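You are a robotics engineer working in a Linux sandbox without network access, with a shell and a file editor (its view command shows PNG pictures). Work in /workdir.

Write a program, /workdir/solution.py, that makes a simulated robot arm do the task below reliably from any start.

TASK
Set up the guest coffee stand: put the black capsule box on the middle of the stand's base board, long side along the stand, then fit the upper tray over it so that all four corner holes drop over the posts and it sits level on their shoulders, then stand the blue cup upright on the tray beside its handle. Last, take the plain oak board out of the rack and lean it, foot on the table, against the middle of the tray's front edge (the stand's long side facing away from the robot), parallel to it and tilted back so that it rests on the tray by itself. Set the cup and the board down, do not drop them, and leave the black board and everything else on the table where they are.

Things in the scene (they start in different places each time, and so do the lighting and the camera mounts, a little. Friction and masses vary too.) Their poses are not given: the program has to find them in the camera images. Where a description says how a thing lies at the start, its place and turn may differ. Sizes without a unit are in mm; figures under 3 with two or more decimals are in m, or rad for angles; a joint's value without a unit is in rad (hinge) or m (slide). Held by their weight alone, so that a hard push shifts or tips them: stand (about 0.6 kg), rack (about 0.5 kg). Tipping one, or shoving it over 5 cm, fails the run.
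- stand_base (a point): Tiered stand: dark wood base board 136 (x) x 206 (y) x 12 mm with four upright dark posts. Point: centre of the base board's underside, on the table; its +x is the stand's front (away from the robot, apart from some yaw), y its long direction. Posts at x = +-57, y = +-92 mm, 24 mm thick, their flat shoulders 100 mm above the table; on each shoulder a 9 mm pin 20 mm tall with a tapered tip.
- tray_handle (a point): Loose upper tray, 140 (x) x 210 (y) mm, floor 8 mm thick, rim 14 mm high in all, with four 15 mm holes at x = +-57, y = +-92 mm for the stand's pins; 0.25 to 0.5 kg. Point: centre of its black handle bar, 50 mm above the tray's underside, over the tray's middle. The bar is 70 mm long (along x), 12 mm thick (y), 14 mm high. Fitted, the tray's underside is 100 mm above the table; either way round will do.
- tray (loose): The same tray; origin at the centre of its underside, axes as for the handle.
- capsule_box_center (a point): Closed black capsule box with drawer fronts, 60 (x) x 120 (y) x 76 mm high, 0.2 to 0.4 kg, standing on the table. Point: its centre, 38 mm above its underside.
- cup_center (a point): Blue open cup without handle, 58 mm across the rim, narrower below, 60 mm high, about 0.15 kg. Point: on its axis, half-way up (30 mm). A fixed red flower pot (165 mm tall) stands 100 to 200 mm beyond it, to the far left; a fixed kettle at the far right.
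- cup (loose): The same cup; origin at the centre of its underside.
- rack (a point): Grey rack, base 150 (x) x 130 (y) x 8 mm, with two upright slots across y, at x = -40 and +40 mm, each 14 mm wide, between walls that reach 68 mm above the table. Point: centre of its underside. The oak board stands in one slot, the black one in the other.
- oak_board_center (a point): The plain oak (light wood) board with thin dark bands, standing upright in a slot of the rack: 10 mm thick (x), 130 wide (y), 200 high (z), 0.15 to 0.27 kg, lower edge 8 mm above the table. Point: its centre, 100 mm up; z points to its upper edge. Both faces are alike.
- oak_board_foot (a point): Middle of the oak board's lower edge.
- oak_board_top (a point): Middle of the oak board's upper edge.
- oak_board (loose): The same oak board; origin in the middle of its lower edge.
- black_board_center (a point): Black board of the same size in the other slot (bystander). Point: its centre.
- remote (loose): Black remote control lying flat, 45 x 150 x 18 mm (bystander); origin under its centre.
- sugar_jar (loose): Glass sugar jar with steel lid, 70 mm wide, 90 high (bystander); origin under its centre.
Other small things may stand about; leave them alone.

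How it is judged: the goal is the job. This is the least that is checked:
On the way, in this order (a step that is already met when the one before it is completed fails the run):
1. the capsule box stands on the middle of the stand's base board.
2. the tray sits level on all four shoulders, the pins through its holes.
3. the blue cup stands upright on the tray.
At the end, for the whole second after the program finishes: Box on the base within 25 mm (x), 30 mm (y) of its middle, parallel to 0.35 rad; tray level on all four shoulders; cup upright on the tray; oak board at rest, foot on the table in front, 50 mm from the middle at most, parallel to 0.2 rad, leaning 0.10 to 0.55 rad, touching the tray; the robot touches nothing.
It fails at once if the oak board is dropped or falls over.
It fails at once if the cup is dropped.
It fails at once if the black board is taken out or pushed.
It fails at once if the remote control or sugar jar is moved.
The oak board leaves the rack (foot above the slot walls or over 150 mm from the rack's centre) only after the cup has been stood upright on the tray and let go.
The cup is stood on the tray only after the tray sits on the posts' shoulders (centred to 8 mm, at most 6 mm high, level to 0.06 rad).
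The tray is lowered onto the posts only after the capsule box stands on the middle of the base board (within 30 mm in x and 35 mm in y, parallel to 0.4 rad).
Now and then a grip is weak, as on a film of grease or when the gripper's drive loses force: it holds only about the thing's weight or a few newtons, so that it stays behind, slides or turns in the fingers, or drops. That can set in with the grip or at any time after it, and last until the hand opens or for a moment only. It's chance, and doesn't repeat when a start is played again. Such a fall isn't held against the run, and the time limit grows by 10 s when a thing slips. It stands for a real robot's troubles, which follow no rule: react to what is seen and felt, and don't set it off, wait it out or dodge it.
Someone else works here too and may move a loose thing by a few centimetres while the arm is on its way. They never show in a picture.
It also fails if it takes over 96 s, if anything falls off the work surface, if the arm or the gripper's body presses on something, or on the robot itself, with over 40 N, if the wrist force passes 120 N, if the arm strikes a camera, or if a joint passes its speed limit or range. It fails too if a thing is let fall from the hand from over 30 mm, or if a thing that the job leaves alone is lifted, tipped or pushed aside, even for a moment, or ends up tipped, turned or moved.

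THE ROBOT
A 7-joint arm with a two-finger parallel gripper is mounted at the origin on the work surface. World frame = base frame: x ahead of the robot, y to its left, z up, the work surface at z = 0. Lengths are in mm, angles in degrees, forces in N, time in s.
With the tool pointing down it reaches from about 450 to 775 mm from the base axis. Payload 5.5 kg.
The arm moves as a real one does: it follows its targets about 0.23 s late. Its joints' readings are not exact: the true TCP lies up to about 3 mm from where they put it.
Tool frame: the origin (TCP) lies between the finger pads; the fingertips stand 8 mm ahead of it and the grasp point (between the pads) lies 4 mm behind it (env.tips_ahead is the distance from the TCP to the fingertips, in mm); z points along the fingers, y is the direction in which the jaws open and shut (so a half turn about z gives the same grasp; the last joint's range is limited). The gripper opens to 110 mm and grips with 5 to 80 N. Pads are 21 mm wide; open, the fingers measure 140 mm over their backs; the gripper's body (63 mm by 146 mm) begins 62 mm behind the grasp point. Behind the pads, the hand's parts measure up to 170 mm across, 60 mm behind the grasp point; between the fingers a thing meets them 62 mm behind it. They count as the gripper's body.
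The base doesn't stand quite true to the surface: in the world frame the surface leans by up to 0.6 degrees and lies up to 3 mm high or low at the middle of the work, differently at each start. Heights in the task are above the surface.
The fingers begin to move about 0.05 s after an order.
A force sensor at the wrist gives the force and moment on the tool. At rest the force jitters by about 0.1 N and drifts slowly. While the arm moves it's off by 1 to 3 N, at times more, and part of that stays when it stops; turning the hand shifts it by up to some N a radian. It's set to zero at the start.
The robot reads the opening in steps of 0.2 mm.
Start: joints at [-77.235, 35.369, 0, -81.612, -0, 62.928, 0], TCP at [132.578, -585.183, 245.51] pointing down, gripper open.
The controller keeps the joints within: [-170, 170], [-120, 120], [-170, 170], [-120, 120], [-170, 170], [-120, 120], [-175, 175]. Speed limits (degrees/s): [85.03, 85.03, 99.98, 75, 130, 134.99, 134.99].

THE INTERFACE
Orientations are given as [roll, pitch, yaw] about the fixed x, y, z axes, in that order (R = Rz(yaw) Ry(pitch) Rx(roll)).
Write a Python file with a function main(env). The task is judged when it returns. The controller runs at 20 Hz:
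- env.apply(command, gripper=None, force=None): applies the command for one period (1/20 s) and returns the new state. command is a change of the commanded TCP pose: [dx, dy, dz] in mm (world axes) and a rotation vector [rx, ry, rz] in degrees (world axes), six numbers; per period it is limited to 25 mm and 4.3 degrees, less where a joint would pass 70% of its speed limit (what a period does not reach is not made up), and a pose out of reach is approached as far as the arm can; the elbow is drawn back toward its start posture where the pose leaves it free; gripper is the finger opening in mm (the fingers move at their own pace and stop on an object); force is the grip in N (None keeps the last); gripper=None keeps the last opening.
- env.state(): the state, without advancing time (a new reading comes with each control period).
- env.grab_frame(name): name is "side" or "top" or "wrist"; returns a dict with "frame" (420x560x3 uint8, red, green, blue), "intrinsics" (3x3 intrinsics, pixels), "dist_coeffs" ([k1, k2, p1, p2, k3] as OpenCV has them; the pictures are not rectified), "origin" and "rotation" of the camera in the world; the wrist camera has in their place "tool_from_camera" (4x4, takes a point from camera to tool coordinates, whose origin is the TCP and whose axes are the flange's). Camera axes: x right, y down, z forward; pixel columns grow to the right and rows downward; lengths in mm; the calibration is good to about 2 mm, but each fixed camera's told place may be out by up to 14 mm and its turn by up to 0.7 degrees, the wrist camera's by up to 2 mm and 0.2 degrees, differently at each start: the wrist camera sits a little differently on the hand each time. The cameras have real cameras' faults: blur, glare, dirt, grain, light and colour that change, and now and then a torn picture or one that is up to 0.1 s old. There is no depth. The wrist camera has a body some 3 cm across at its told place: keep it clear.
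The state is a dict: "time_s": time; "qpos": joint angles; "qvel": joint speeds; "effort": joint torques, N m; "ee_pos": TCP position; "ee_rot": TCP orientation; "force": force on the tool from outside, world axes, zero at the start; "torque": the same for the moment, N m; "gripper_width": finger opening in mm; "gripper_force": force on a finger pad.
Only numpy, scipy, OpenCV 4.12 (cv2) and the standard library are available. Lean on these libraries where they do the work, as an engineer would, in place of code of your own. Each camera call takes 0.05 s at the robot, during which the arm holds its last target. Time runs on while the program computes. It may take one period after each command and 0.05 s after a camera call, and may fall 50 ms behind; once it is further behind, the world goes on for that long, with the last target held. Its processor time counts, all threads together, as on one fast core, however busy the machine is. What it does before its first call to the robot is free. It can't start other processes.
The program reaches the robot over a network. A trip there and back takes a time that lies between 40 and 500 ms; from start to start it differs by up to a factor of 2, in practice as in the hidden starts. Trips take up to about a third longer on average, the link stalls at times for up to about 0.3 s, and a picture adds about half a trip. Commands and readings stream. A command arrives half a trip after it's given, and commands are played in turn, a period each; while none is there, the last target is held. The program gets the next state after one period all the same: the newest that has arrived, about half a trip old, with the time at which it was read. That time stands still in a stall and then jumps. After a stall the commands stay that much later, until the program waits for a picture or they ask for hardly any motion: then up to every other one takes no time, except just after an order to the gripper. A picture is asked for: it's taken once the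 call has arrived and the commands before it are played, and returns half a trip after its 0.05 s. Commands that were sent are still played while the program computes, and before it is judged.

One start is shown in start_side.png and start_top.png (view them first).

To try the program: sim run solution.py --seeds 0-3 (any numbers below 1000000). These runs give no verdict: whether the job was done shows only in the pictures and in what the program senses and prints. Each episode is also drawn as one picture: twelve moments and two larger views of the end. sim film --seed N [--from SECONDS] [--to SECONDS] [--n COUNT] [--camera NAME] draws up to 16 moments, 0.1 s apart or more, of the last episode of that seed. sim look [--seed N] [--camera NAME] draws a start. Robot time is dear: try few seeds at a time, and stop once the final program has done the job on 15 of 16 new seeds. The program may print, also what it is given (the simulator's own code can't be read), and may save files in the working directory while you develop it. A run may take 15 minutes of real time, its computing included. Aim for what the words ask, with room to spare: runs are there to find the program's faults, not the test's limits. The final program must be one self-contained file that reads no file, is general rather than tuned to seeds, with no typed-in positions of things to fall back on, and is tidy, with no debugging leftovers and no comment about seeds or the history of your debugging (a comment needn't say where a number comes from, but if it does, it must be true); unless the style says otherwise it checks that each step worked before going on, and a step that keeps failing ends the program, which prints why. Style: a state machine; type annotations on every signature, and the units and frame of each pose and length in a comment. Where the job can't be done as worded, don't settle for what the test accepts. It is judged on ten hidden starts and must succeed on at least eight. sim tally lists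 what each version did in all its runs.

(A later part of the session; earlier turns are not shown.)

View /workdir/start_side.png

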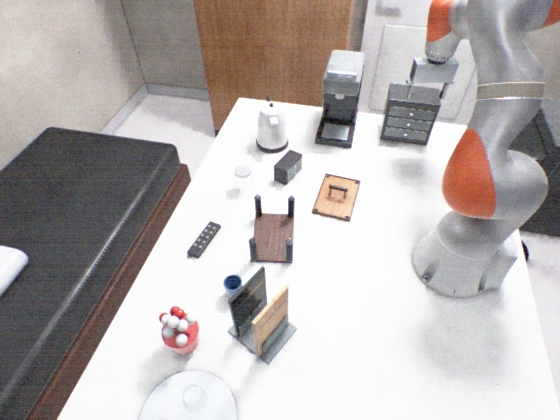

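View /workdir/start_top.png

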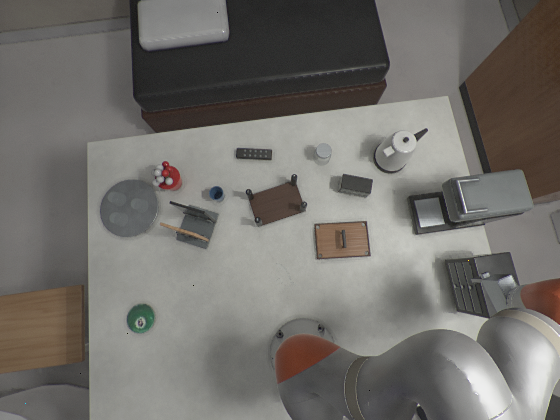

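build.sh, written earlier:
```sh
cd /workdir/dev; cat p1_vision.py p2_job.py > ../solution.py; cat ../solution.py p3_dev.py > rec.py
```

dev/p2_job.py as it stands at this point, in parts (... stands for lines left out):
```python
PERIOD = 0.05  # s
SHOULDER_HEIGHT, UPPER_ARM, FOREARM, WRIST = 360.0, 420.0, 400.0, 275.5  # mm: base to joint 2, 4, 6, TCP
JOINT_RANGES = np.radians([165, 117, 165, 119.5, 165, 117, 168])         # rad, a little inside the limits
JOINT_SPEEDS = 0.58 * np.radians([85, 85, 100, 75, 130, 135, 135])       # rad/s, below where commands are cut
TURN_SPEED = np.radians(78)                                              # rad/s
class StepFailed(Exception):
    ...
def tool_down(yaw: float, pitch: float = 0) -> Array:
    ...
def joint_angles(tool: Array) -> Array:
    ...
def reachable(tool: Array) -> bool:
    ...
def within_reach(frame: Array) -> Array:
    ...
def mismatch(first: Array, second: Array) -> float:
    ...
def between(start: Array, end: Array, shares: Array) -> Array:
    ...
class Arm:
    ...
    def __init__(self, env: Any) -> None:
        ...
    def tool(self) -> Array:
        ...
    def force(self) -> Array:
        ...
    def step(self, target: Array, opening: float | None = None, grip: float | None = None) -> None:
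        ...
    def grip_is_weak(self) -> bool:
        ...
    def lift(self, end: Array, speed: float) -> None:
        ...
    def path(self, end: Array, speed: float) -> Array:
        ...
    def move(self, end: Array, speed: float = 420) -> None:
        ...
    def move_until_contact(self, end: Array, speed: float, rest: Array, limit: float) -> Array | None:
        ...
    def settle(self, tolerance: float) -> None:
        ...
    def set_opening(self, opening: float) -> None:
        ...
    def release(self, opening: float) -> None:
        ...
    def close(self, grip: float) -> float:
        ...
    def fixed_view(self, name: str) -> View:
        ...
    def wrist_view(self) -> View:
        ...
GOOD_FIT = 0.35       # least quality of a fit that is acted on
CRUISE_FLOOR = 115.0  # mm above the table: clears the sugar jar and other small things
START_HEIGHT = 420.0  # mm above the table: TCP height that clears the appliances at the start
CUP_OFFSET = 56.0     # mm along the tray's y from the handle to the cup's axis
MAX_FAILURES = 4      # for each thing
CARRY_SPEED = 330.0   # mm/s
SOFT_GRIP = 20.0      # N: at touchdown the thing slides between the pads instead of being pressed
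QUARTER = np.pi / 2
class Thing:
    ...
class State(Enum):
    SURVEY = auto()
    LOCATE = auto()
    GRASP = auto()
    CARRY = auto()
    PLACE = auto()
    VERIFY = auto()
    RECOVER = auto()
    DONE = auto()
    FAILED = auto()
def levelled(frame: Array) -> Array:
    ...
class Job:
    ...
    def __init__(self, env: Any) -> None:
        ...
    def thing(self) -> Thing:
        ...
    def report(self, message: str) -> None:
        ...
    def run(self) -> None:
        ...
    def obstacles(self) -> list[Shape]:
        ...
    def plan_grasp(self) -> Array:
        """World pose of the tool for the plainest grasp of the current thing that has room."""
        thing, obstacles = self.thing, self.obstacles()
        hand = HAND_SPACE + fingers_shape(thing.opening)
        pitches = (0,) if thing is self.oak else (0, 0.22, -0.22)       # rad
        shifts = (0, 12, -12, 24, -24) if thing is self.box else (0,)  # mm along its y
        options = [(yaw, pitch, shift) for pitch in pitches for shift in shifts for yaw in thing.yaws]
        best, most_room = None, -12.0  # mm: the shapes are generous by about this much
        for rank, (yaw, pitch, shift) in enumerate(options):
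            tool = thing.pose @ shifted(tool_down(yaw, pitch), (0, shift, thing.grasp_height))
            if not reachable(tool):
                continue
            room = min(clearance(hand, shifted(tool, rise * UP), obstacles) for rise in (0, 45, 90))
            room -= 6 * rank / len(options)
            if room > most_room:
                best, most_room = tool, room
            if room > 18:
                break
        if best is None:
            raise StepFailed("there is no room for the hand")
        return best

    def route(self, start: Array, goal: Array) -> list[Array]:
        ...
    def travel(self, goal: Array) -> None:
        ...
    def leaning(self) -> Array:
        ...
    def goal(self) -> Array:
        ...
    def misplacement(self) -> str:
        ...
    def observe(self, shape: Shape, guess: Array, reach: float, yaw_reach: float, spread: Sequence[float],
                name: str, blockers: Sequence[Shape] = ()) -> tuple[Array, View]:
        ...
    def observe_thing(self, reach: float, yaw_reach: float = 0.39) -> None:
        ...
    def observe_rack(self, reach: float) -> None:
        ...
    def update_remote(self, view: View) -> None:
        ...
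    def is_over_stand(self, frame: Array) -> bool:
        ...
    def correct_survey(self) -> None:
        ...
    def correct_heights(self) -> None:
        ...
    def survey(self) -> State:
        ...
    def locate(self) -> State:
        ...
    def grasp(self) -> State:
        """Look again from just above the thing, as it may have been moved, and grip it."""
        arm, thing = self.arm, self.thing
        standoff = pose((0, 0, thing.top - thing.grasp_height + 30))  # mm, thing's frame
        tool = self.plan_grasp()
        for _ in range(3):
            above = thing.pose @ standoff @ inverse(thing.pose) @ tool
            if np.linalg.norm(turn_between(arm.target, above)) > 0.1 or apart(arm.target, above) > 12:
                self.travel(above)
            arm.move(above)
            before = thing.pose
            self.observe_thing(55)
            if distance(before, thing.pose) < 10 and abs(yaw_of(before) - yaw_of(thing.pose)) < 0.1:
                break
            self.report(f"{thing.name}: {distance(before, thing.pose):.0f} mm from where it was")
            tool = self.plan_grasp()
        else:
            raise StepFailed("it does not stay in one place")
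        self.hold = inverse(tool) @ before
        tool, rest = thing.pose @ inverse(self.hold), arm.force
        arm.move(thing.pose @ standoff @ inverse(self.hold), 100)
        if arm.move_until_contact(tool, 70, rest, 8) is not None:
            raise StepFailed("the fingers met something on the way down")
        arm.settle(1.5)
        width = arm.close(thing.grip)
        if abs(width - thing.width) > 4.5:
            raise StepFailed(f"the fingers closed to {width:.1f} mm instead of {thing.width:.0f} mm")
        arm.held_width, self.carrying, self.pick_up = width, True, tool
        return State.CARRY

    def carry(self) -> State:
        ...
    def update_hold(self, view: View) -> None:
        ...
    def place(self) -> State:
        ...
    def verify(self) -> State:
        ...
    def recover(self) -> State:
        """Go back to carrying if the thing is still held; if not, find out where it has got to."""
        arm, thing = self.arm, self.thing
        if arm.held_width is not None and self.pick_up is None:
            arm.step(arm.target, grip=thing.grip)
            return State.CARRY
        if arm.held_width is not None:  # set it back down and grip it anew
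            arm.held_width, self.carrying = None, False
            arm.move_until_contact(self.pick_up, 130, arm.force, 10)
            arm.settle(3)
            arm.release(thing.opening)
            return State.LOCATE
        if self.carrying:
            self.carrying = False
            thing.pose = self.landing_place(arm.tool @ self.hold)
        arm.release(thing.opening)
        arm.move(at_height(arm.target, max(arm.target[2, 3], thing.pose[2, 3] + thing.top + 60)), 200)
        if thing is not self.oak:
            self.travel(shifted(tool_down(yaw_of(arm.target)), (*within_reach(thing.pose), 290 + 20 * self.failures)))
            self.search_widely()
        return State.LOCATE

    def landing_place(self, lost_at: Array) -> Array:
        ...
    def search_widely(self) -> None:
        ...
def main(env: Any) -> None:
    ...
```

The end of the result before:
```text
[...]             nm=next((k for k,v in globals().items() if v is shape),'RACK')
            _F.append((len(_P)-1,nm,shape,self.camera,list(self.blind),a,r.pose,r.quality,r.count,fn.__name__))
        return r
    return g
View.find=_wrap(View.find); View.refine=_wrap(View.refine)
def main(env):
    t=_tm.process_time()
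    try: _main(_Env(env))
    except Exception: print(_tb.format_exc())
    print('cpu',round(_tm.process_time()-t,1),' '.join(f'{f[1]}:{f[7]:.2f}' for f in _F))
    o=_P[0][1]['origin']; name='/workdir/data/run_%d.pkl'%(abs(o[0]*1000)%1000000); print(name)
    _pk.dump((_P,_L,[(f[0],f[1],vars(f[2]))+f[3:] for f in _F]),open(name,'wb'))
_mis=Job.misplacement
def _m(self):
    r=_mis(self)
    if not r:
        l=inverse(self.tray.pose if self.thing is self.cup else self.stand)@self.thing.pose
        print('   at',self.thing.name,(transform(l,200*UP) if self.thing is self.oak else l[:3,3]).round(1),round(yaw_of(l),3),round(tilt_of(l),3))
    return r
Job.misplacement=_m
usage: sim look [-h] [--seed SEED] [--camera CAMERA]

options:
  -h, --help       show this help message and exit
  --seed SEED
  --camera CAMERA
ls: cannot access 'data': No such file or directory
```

```bash
cd /workdir && sim run dev/rec.py --seeds 304 2>&1 | tail -20; cat dev/show.py; ls data | wc -l
```

```text
seed 304: ran (11.39 s, 2.08 s of it while the program computed)
  peaks (forces smoothed over 0.04 s; joint_speed as a share of its limit): {'wrist_N': 2.76, 'joint_speed': 0.54}
  printed:
      3.6 s  box: LOCATE failed: there is no room for the hand
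      6.0 s  box: LOCATE failed: there is no room for the hand
      7.4 s  box: LOCATE failed: there is no room for the hand
      8.7 s  box: LOCATE failed: there is no room for the hand
     10.0 s  box: LOCATE failed: there is no room for the hand
     10.0 s  giving up: the box step failed 5 times
    cpu 4.4 BOX:0.90 BOX:0.91 BOX:0.89 BOX:0.90
    /workdir/data/run_296192.pkl
seed 304 drawn, picture: /workdir/pics/film_90_304.png
1 run
import sys,pickle; sys.path.insert(0,'..')
from solution import *
from viz import *
def load(n): return pickle.load(open(f'../data/run_{n}.pkl','rb'))
if __name__=='__main__':
  P,L,F=load(sys.argv[1]); ims=[]
  sel=[int(x) for x in sys.argv[2:]]
  for i,(n,f,s) in enumerate(P):
    fs=[x for x in F if x[0]==i]
    if not fs or (sel and i not in sel): continue
    k=1.6 if sel else 0.9
    g=min(6,220/np.percentile(f['frame'],95))
    im=cv2.resize(np.clip(f['frame'][...,::-1]*g,0,255).astype('u1'),None,fx=k,fy=k,interpolation=cv2.INTER_CUBIC)
    for j,x in enumerate(fs):
        v=View(f,x[3],x[4]); p,nn,c=v.outline(Shape(**x[2]),x[6])
        for u,ci in zip(v.project(p),c): cv2.circle(im,tuple(int(round(a*16)) for a in (u+.5)*k-.5),18,COL[ci],-1,cv2.LINE_AA,4)
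        cv2.putText(im,f"#{i} t{s['time_s']:.1f} {x[1]} q{x[7]:.2f} n{x[8]}",(3,15+16*j),0,0.5,(0,128,255),2,cv2.LINE_AA)
        print(i,round(s['time_s'],1),x[1],x[6][:3,3].round(1),Rotation.from_matrix(x[6][:3,:3]).as_euler('xyz').round(3),round(x[7],2),'moved',(x[6]-x[5][0])[:3,3].round(1))
    ims.append(im)
  mont(ims,2 if sel else 4,'../pics/m0.png')
67
```

```bash
cd /workdir/dev && export OMP_NUM_THREADS=1 OPENBLAS_NUM_THREADS=1; cat > t14.py <<'E'
from show import *
class Env:
    def __init__(s,D): s.D=D; s.s=dict(D[0][2])
    def state(s): return s.s
    def apply(s,c,gripper=None,force=None): return s.s
    def grab_frame(s,n): return s.D[n=='side'][1]
P,L,F=load(296192); j=Job(Env(P)); j.survey()
print(j.box.pose.round(2),[s.points.mean(0) for s in j.fixtures],F[-1][6].round(2))
K=pose((*j.fixtures[-1].points.mean(0)[:2],0))
ims=[]
for i in (0,1,len(P)-1):
    f=P[i][1]; cam=F[-1][3] if i>1 else pose_from_rpy(f['origin'],f['rotation']); v=View(f,cam)
    if i>1:
        fit=v.find(KETTLE,K,30,0,ROUND); print(fit.pose[:3,3],fit.quality,fit.count); K=fit.pose
    c=v.project(K[:3,3]+(-50,0,80)); k=2 if i>1 else 6
    im=cv2.resize(np.clip(f['frame'][...,::-1]*1.3,0,255).astype('u1'),None,fx=k,fy=k,interpolation=cv2.INTER_CUBIC)
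    for u in v.project(KETTLE.placed(K).points): cv2.circle(im,tuple(int(a) for a in (u+.5)*k),1,(0,0,255),-1)
    x,y=np.clip((c*k-300).astype(int),0,None); ims.append(im[y:y+600,x:x+600])
cv2.imwrite('../pics/m0.png',np.hstack(ims))
E
python3 t14.py
```

View /workdir/pics/m0.png

```text
[[ 9.4000e-01  3.3000e-01  0.0000e+00  5.8004e+02]
 [-3.3000e-01  9.4000e-01  0.0000e+00 -3.7831e+02]
 [ 0.0000e+00  0.0000e+00  1.0000e+00 -0.0000e+00]
 [ 0.0000e+00  0.0000e+00  0.0000e+00  1.0000e+00]] [array([666.72476879, 433.78533888,  82.9884332 ]), array([ 724.92951365, -405.17470125,  100.03270031])] [[ 9.4000e-01  3.5000e-01 -0.0000e+00  5.8871e+02]
 [-3.5000e-01  9.4000e-01  0.0000e+00 -3.9261e+02]
 [ 0.0000e+00  0.0000e+00  1.0000e+00 -3.4400e+00]
 [ 0.0000e+00  0.0000e+00  0.0000e+00  1.0000e+00]]
[ 7.28834022e+02 -4.22174355e+02  1.44373137e-02] 0.354428115737304 43
```

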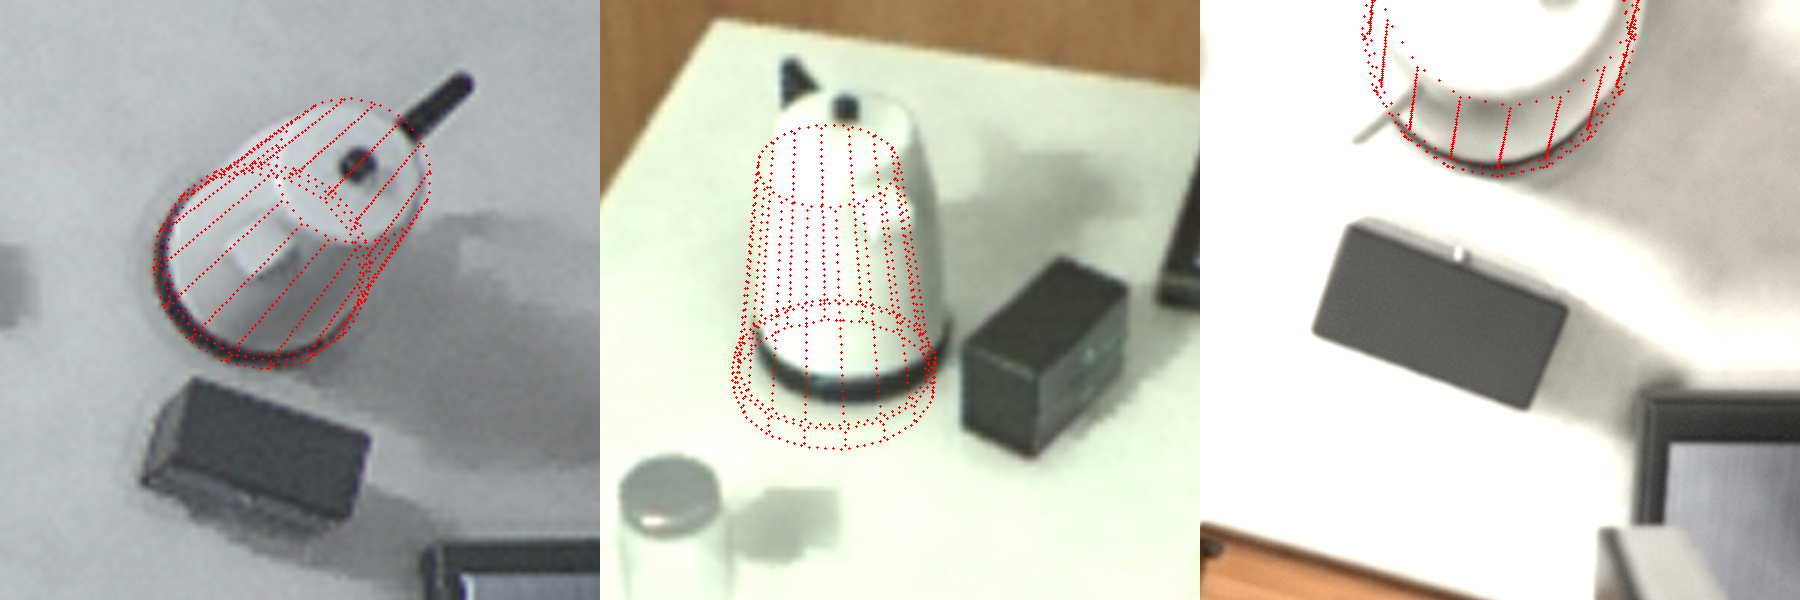

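```bash
cd /workdir/dev && export OMP_NUM_THREADS=1 OPENBLAS_NUM_THREADS=1; cat > t15.py <<'E'
from show import *
P,L,F=load(296192)
ims=[]
M=block(135,200,0,300,0,x=445,y=-660)+block(135,100,0,30,0,x=445,y=-510)
for i in (0,1,2,len(P)-1):
    f=P[i][1]; cam=[x for x in F if x[0]==i][0][3] if i>1 else pose_from_rpy(f['origin'],f['rotation']); v=View(f,cam)
    k=1.4 if i>1 else 3
    im=cv2.resize(np.clip(f['frame'][...,::-1]*1.3,0,255).astype('u1'),None,fx=k,fy=k,interpolation=cv2.INTER_CUBIC)
    for u in v.project(M.points): cv2.circle(im,tuple(int(a) for a in (u+.5)*k),1,(0,0,255),-1)
    if i<2:
        c=v.project(np.array([445,-600,150.])); x,y=np.clip((c*k-(392,294)).astype(int),0,(1680-784,1260-588)); im=im[y:y+588,x:x+784]
    ims.append(im[:588,:784])
cv2.imwrite('../pics/m0.png',np.vstack([np.hstack(ims[:2]),np.hstack(ims[2:])]))
E
python3 t15.py
```

View /workdir/pics/m0.png

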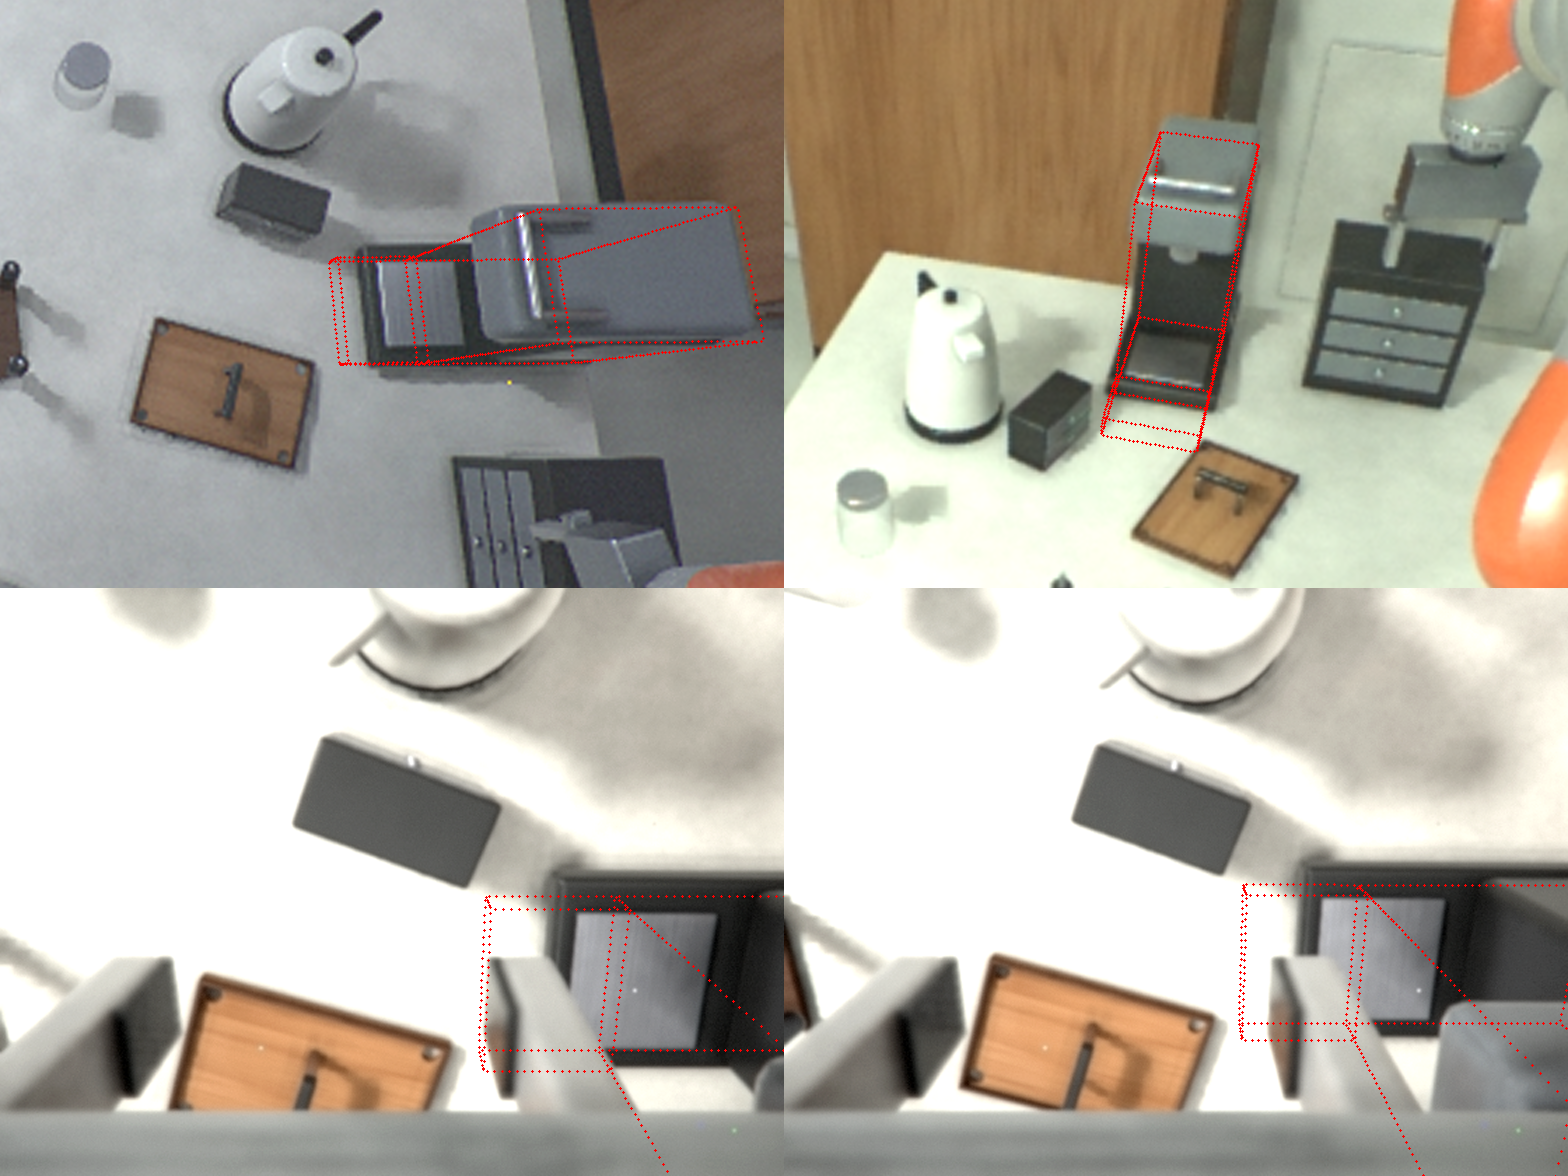

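```bash
cd /workdir/dev && export OMP_NUM_THREADS=1 OPENBLAS_NUM_THREADS=1; python3 - <<'E'
s=open('p2_job.py').read()
def rep(a,b):
    global s
    assert s.count(a)==1,a
    s=s.replace(a,b)
rep("""        best, most_room = None, -12.0  # mm: the shapes are generous by about this much
""","""        # The shapes are generous by about this much (mm); most so the kettle's, beside the box.
        best, most_room = None, -30.0 if thing is self.box else -12.0
""")
rep("""            if not reachable(tool):
                continue
            room = min(""","""            leans_out = tool[1, 2] * np.sign(tool[1, 3]) < -0.1  # past the box stands the coffee machine
            if not reachable(tool) or (thing is self.box and leans_out):
                continue
            room = min(""")
rep("""        if arm.move_until_contact(tool, 70, rest, 8) is not None:
""","""        tight = clearance(HAND_SPACE + fingers_shape(thing.opening), tool, self.obstacles()) < -10  # mm
        if arm.move_until_contact(tool, 25 if tight else 70, rest, 8) is not None:
""")
rep("""            arm.held_width, self.carrying = None, False
            arm.move_until""","""            arm.held_width, self.carrying = None, False
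            arm.step(arm.target, grip=SOFT_GRIP)
            arm.move_until""")
open('p2_job.py','w').write(s)
E
sh build.sh; python3 t7.py | cut -c1-230
```

```text
17 [[737, 413], [673, -533]] | box y262 p0.0 r60/47 h135 0.0s  | tra y197 p0.0 r60/46 h115 0.0s  | cup y285 p0.0 r21/20 h115 0.0s  | oak y253 p0.0 r35/8 h233 0.0s   0.19
18 [[695, 466], [680, -451]] | box y279 p0.0 r60/47 h135 0.0s  | tra y184 p0.0 r60/46 h135 0.0s  | cup y105 p0.0 r19/20 h115 0.1s  | oak y260 p0.0 r35/4 h151 0.0s   0.25
19 [[711, 418], [702, -501]] | box y272 p0.0 r42/41 h135 0.0s  | tra y183 p0.0 r60/46 h135 0.0s  | cup y345 p0.0 r20/20 h135 0.1s  | oak y281 p0.0 r35/4 h191 0.0s   0.25
20 [[703, 440], [696, -448]] | box y285 p0.0 r49/47 h135 0.0s  | tra y182 p0.0 r60/46 h135 0.0s  | cup y240 p0.0 r45/20 h115 0.0s  | oak y293 p0.0 r35/4 h231 0.0s   0.25
21 [[754, 423], [734, -433]] | box y259 p0.0 r60/47 h135 0.0s  | tra y170 p0.0 r60/46 h135 0.0s  | cup y255 p0.0 r22/20 h135 0.0s  | oak y285 p0.0 r35/4 h231 0.0s   0.25
22 [[723, 460], [742, -493]] | box y277 p0.0 r20/35 h135 0.0s  | tra y191 p0.0 r60/46 h135 0.0s  | cup y240 p0.0 r49/20 h115 0.0s  | oak y283 p0.0 r35/4 h151 0.0s   0.25
23 [[726, 435], [733, -486]] | box y252 p0.0 r33/47 h135 0.0s  | tra y166 p0.0 r60/46 h135 0.0s  | cup y195 p0.0 r37/20 h115 0.0s  | oak y258 p0.0 r35/4 h231 0.0s   0.25
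24 [[728, 447], [681, -424]] | box y293 p0.0 r22/35 h135 0.0s  | tra y166 p0.0 r60/46 h135 0.0s ['arr'] | cup y240 p0.0 r60/20 h115 0.0s  | oak y272 p0.0 r35/6 h152 0.0s   0.22
25 [[710, 413], [726, -473]] | box y287 p0.0 r60/47 h135 0.0s  | tra y190 p0.0 r60/46 h135 0.0s  | cup y240 p0.0 r23/20 h115 0.0s  | oak y253 p0.0 r35/4 h151 0.0s   0.25
26 [[707, 455], [698, -508]] | box y279 p0.0 r49/47 h135 0.0s  | tra y168 p0.0 r60/46 h135 0.0s  | cup y240 p0.0 r26/20 h115 0.0s  | oak y290 p0.0 r35/7 h233 0.0s   0.19
27 [[712, 463], [681, -491]] | box y267 p0.0 r60/47 h135 0.0s  | tra y170 p0.0 r60/46 h135 0.0s  | cup y240 p0.0 r37/20 h115 0.0s  | oak y266 p0.0 r35/4 h111 0.0s   0.25
28 [[708, 419], [737, -418]] | box y277 p0.0 r33/47 h135 0.0s  | tra y197 p0.0 r60/46 h135 0.0s  | cup y270 p0.0 r10/20 h135 0.4s  | oak y261 p0.0 r35/4 h191 0.0s   0.25
29 [[699, 437], [743, -450]] | box y77 p0.2 r7/18 h135 0.0s  | tra y177 p0.0 r60/46 h135 0.0s  | cup y270 p0.0 r19/20 h115 0.0s  | oak y284 p0.0 r35/4 h151 0.0s   0.25
30 [[685, 411], [728, -499]] | box y267 p0.0 r33/47 h135 0.0s  | tra y167 p0.0 r60/46 h135 0.0s  | cup y240 p0.0 r41/20 h115 0.0s  | oak y279 p0.0 r35/4 h151 0.0s   0.25
31 [[703, 418], [752, -493]] | box y301 p0.0 r60/47 h135 0.0s  | tra y169 p0.0 r60/46 h135 0.0s  | cup y210 p0.0 r23/20 h115 0.0s  | oak y270 p0.0 r35/4 h191 0.0s   0.25
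32 [[757, 454], [683, -496]] | box y285 p0.0 r52/47 h135 0.0s  | tra y186 p0.0 r60/46 h135 0.0s  | cup y240 p0.0 r34/20 h115 0.0s  | oak y267 p0.0 r35/4 h231 0.0s   0.25
33 [[697, 430], [663, -494]] | box y273 p0.0 r47/47 h135 0.0s  | tra y194 p0.0 r60/46 h135 0.0s ['arr'] | cup y240 p0.0 r23/20 h215 0.0s  | oak y273 p0.0 r35/4 h151 0.0s   0.25
34 [[713, 450], [696, -497]] | box y257 p0.0 r25/47 h135 0.0s  | tra y181 p0.0 r60/46 h135 0.0s  | cup y240 p0.0 r37/20 h115 0.0s  | oak y264 p0.0 r35/4 h231 0.0s   0.25
35 [[704, 412], [730, -472]] | box y260 p0.0 r3/47 h135 0.1s  | tra y194 p0.0 r60/46 h135 0.0s  | cup y240 p0.0 r55/20 h115 0.0s  | oak y250 p0.0 r35/4 h231 0.0s   0.25
36 [[719, 427], [670, -519]] | box y244 p0.0 r25/47 h135 0.0s  | tra y193 p0.0 r60/46 h135 0.0s  | cup y270 p0.0 r23/20 h115 0.0s  | oak y283 p0.0 r35/7 h193 0.0s   0.19
37 [[763, 413], [740, -470]] | box y234 p0.0 r42/47 h135 0.0s  | tra y180 p0.0 r60/46 h135 0.0s  | cup y240 p0.0 r43/20 h115 0.0s  | oak y275 p0.0 r35/4 h151 0.0s   0.25
38 [[741, 419], [726, -459]] | box y270 p0.0 r49/47 h135 0.0s  | tra y165 p0.0 r60/46 h135 0.0s  | cup y240 p0.0 r60/20 h115 0.0s  | oak y258 p0.0 r35/4 h231 0.0s   0.25
39 [[728, 405], [644, -471]] | box y268 p0.0 r49/47 h135 0.0s  | tra y174 p0.0 r60/46 h135 0.0s  | cup y180 p0.0 r21/20 h115 0.1s  | oak y253 p0.0 r35/4 h191 0.0s   0.25
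40 [[752, 388], [726, -470]] | box y287 p0.0 r60/47 h135 0.0s  | tra y171 p0.0 r60/46 h135 0.0s  | cup y60 p0.0 r24/20 h115 0.1s  | oak y262 p0.0 r35/4 h191 0.0s   0.25
41 [[746, 449], [735, -445]] | box y275 p0.0 r60/47 h135 0.0s  | tra y175 p0.0 r60/46 h115 0.0s  | cup y225 p0.0 r21/20 h115 0.0s  | oak y273 p0.0 r35/4 h151 0.0s   0.25
42 [[726, 455], [675, -500]] | box y289 p0.0 r37/47 h135 0.0s  | tra y172 p0.0 r60/46 h135 0.0s  | cup y240 p0.0 r24/20 h135 0.0s  | oak y257 p0.0 r35/4 h191 0.0s   0.25
43 [[684, 410], [693, -457]] | box y297 p0.0 r49/47 h135 0.0s  | tra y190 p0.0 r60/46 h135 0.0s  | cup y225 p0.0 r18/20 h115 0.0s  | oak y270 p0.0 r35/4 h151 0.0s   0.25
44 [[716, 433], [661, -462]] | box y293 p0.0 r39/47 h135 0.0s  | tra y184 p0.0 r60/46 h135 0.0s  | cup y195 p0.0 r21/20 h115 0.0s  | oak y268 p0.0 r35/4 h191 0.0s   0.25
45 [[753, 426], [704, -511]] | box y281 p0.0 r40/47 h135 0.0s  | tra y189 p0.0 r60/46 h135 0.0s  | cup y240 p0.0 r27/20 h115 0.0s  | oak y258 p0.0 r35/8 h193 0.0s   0.19
46 [[758, 435], [684, -499]] | box y296 p0.0 r49/47 h135 0.0s  | tra y184 p0.0 r60/46 h135 0.0s  | cup y240 p0.0 r34/20 h115 0.0s  | oak y264 p0.0 r35/4 h231 0.0s   0.25
47 [[721, 452], [699, -468]] | box y281 p0.0 r49/47 h135 0.0s  | tra y181 p0.0 r60/46 h135 0.0s  | cup y15 p0.0 r21/20 h235 0.1s  | oak y252 p0.0 r35/4 h191 0.0s   0.25
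48 [[743, 489], [725, -425]] | box y289 p0.0 r49/47 h135 0.0s  | tra y192 p0.0 r60/46 h135 0.0s  | cup y120 p0.0 r21/20 h115 0.1s  | oak y245 p0.0 r35/4 h191 0.0s   0.25
49 [[711, 444], [703, -480]] | box y272 p0.0 r60/47 h115 0.0s  | tra y182 p0.0 r60/46 h135 0.0s  | cup y270 p0.0 r24/20 h115 0.0s  | oak y267 p0.0 r35/4 h231 0.0s   0.25
50 [[713, 457], [657, -476]] | box y272 p0.0 r60/47 h135 0.0s  | tra y196 p0.0 r60/46 h115 0.0s  | cup y270 p0.0 r19/20 h115 0.0s  | oak y259 p0.0 r35/4 h231 0.0s   0.25
51 [[722, 478], [706, -457]] | box y293 p0.0 r43/47 h135 0.0s  | tra y188 p0.0 r60/46 h135 0.0s  | cup y240 p0.0 r21/20 h135 0.0s  | oak y283 p0.0 r35/4 h191 0.0s   0.25
52 [[696, 406], [688, -456]] | box y274 p0.0 r54/47 h135 0.0s  | tra y163 p0.0 r60/46 h135 0.0s  | cup y255 p0.0 r35/20 h115 0.0s  | oak y254 p0.0 r35/4 h231 0.0s   0.25
53 [[698, 420], [745, -472]] | box y289 p0.0 r49/47 h135 0.0s  | tra y187 p0.0 r60/46 h115 0.0s  | cup y240 p0.0 r58/20 h115 0.0s  | oak y283 p0.0 r35/4 h151 0.0s   0.25
54 [[717, 438], [734, -480]] | box y288 p0.0 r49/47 h135 0.0s  | tra y168 p0.0 r60/46 h135 0.0s  | cup y240 p0.0 r29/20 h115 0.0s  | oak y277 p0.0 r35/4 h191 0.0s   0.25
55 [[727, 451], [687, -495]] | box y269 p0.0 r49/47 h135 0.0s  | tra y195 p0.0 r60/46 h135 0.0s  | cup y270 p0.0 r35/20 h115 0.0s  | oak y258 p0.0 r35/4 h191 0.0s   0.25
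56 [[757, 442], [771, -496]] | box y274 p0.0 r60/47 h135 0.0s  | tra y175 p0.0 r60/46 h115 0.0s  | cup y225 p0.0 r19/20 h135 0.0s  | oak y268 p0.0 r35/7 h233 0.0s   0.19
57 [[694, 411], [742, -485]] | box y266 p0.0 r60/47 h135 0.0s  | tra y187 p0.0 r60/46 h135 0.0s  | cup y15 p0.0 r22/20 h115 0.0s  | oak y276 p0.0 r35/4 h191 0.0s   0.25
58 [[716, 461], [728, -491]] | box y281 p0.0 r49/47 h135 0.0s  | tra y168 p0.0 r60/46 h135 0.0s  | cup y195 p0.0 r32/20 h115 0.0s  | oak y263 p0.0 r35/4 h231 0.0s   0.25
59 [[712, 459], [726, -435]] | box y277 p0.0 r48/47 h135 0.0s  | tra y196 p0.0 r60/46 h135 0.0s  | cup y240 p0.0 r32/20 h115 0.0s  | oak y274 p0.0 r35/4 h191 0.0s   0.25
60 [[695, 414], [695, -494]] | box y236 p0.0 r33/47 h135 0.0s  | tra y197 p0.0 r60/46 h135 0.0s  | cup y240 p0.0 r54/20 h115 0.0s  | oak y259 p0.0 r35/4 h231 0.0s   0.25
61 [[730, 447], [672, -497]] | box y285 p0.0 r42/47 h135 0.0s  | tra y168 p0.0 r60/46 h135 0.0s  | cup y240 p0.0 r34/20 h115 0.0s  | oak y269 p0.0 r35/4 h191 0.0s   0.25
62 [[761, 427], [741, -509]] | box y296 p0.0 r33/47 h135 0.0s  | tra y175 p0.0 r60/46 h135 0.0s  | cup y240 p0.0 r33/20 h115 0.0s  | oak y273 p0.0 r35/4 h231 0.0s   0.25
63 [[667, 434], [725, -405]] | box y71 p0.0 r-16/47 h175 0.0s  | tra y163 p0.0 r60/46 h135 0.0s ['arr'] | cup y240 p0.0 r60/20 h115 0.0s  | oak y262 p0.0 r35/4 h191 0.0s   0.25
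64 [[728, 447], [681, -424]] | box y293 p0.0 r22/35 h135 0.0s  | tra y166 p0.0 r60/46 h135 0.0s ['arr'] | cup y240 p0.0 r60/20 h115 0.0s  | oak y272 p0.0 r35/6 h152 0.0s   0.22
65 [[727, 421], [704, -505]] | box y240 p0.0 r23/47 h135 0.0s  | tra y165 p0.0 r60/46 h135 0.0s  | cup y240 p0.0 r60/20 h115 0.0s  | oak y262 p0.0 r35/4 h231 0.0s   0.25
66 [[699, 414], [691, -455]] | box y257 p0.0 r60/47 h135 0.0s  | tra y183 p0.0 r60/46 h135 0.0s  | cup y15 p0.0 r22/20 h115 0.0s  | oak y283 p0.0 r35/4 h151 0.0s   0.25
67 [[711, 418], [702, -501]] | box y272 p0.0 r42/41 h135 0.0s  | tra y183 p0.0 r60/46 h135 0.0s  | cup y345 p0.0 r20/20 h135 0.0s  | oak y281 p0.0 r35/4 h191 0.0s   0.25
68 [[747, 466], [665, -410]] | box y98 p0.2 r18/18 h135 0.0s  | tra y186 p0.0 r60/46 h115 0.0s  | cup y240 p0.0 r35/20 h115 0.0s  | oak y277 p0.0 r35/4 h191 0.0s   0.25
69 [[696, 435], [697, -438]] | box y261 p0.0 r53/47 h115 0.0s  | tra y181 p0.0 r60/46 h135 0.0s  | cup y75 p0.0 r31/20 h115 0.1s  | oak y256 p0.0 r35/4 h231 0.0s   0.25
70 [[708, 419], [737, -418]] | box y277 p0.0 r33/47 h135 0.0s  | tra y197 p0.0 r60/46 h135 0.0s  | cup y270 p0.0 r10/20 h135 0.2s  | oak y261 p0.0 r35/4 h191 0.0s   0.25
71 [[734, 466], [695, -470]] | box y280 p0.0 r51/47 h135 0.0s  | tra y166 p0.0 r60/46 h135 0.0s  | cup y285 p0.0 r30/20 h115 0.0s  | oak y280 p0.0 r35/4 h231 0.0s   0.25
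72 [[704, 412], [730, -472]] | box y260 p0.0 r3/47 h135 0.0s  | tra y194 p0.0 r60/46 h135 0.0s  | cup y240 p0.0 r55/20 h115 0.0s  | oak y250 p0.0 r35/4 h231 0.0s   0.25
73 [[695, 466], [680, -451]] | box y279 p0.0 r60/47 h135 0.0s  | tra y184 p0.0 r60/46 h135 0.0s  | cup y105 p0.0 r19/20 h115 0.0s  | oak y260 p0.0 r35/4 h151 0.0s   0.25
74 [[714, 485], [687, -450]] | box y258 p0.0 r53/47 h135 0.0s  | tra y178 p0.0 r51/46 h135 0.0s ['arr'] | cup y240 p0.0 r35/20 h115 0.0s  | oak y271 p0.0 r35/4 h151 0.0s   0.25
75 [[692, 409], [662, -480]] | box y256 p0.0 r45/47 h135 0.0s  | tra y194 p0.0 r51/46 h135 0.0s  | cup y240 p0.0 r60/20 h115 0.0s  | oak y260 p0.0 r35/4 h231 0.0s   0.25
76 [[743, 489], [725, -425]] | box y289 p0.0 r49/47 h135 0.0s  | tra y192 p0.0 r60/46 h135 0.0s  | cup y120 p0.0 r21/20 h115 0.1s  | oak y245 p0.0 r35/4 h191 0.0s   0.25
77 [[699, 437], [743, -450]] | box y77 p0.2 r7/18 h135 0.0s  | tra y177 p0.0 r60/46 h135 0.0s  | cup y270 p0.0 r19/20 h115 0.0s  | oak y284 p0.0 r35/4 h151 0.0s   0.25
78 [[713, 450], [696, -497]] | box y257 p0.0 r25/47 h135 0.0s  | tra y181 p0.0 r60/46 h135 0.0s  | cup y240 p0.0 r37/20 h115 0.0s  | oak y264 p0.0 r35/4 h231 0.0s   0.25
```

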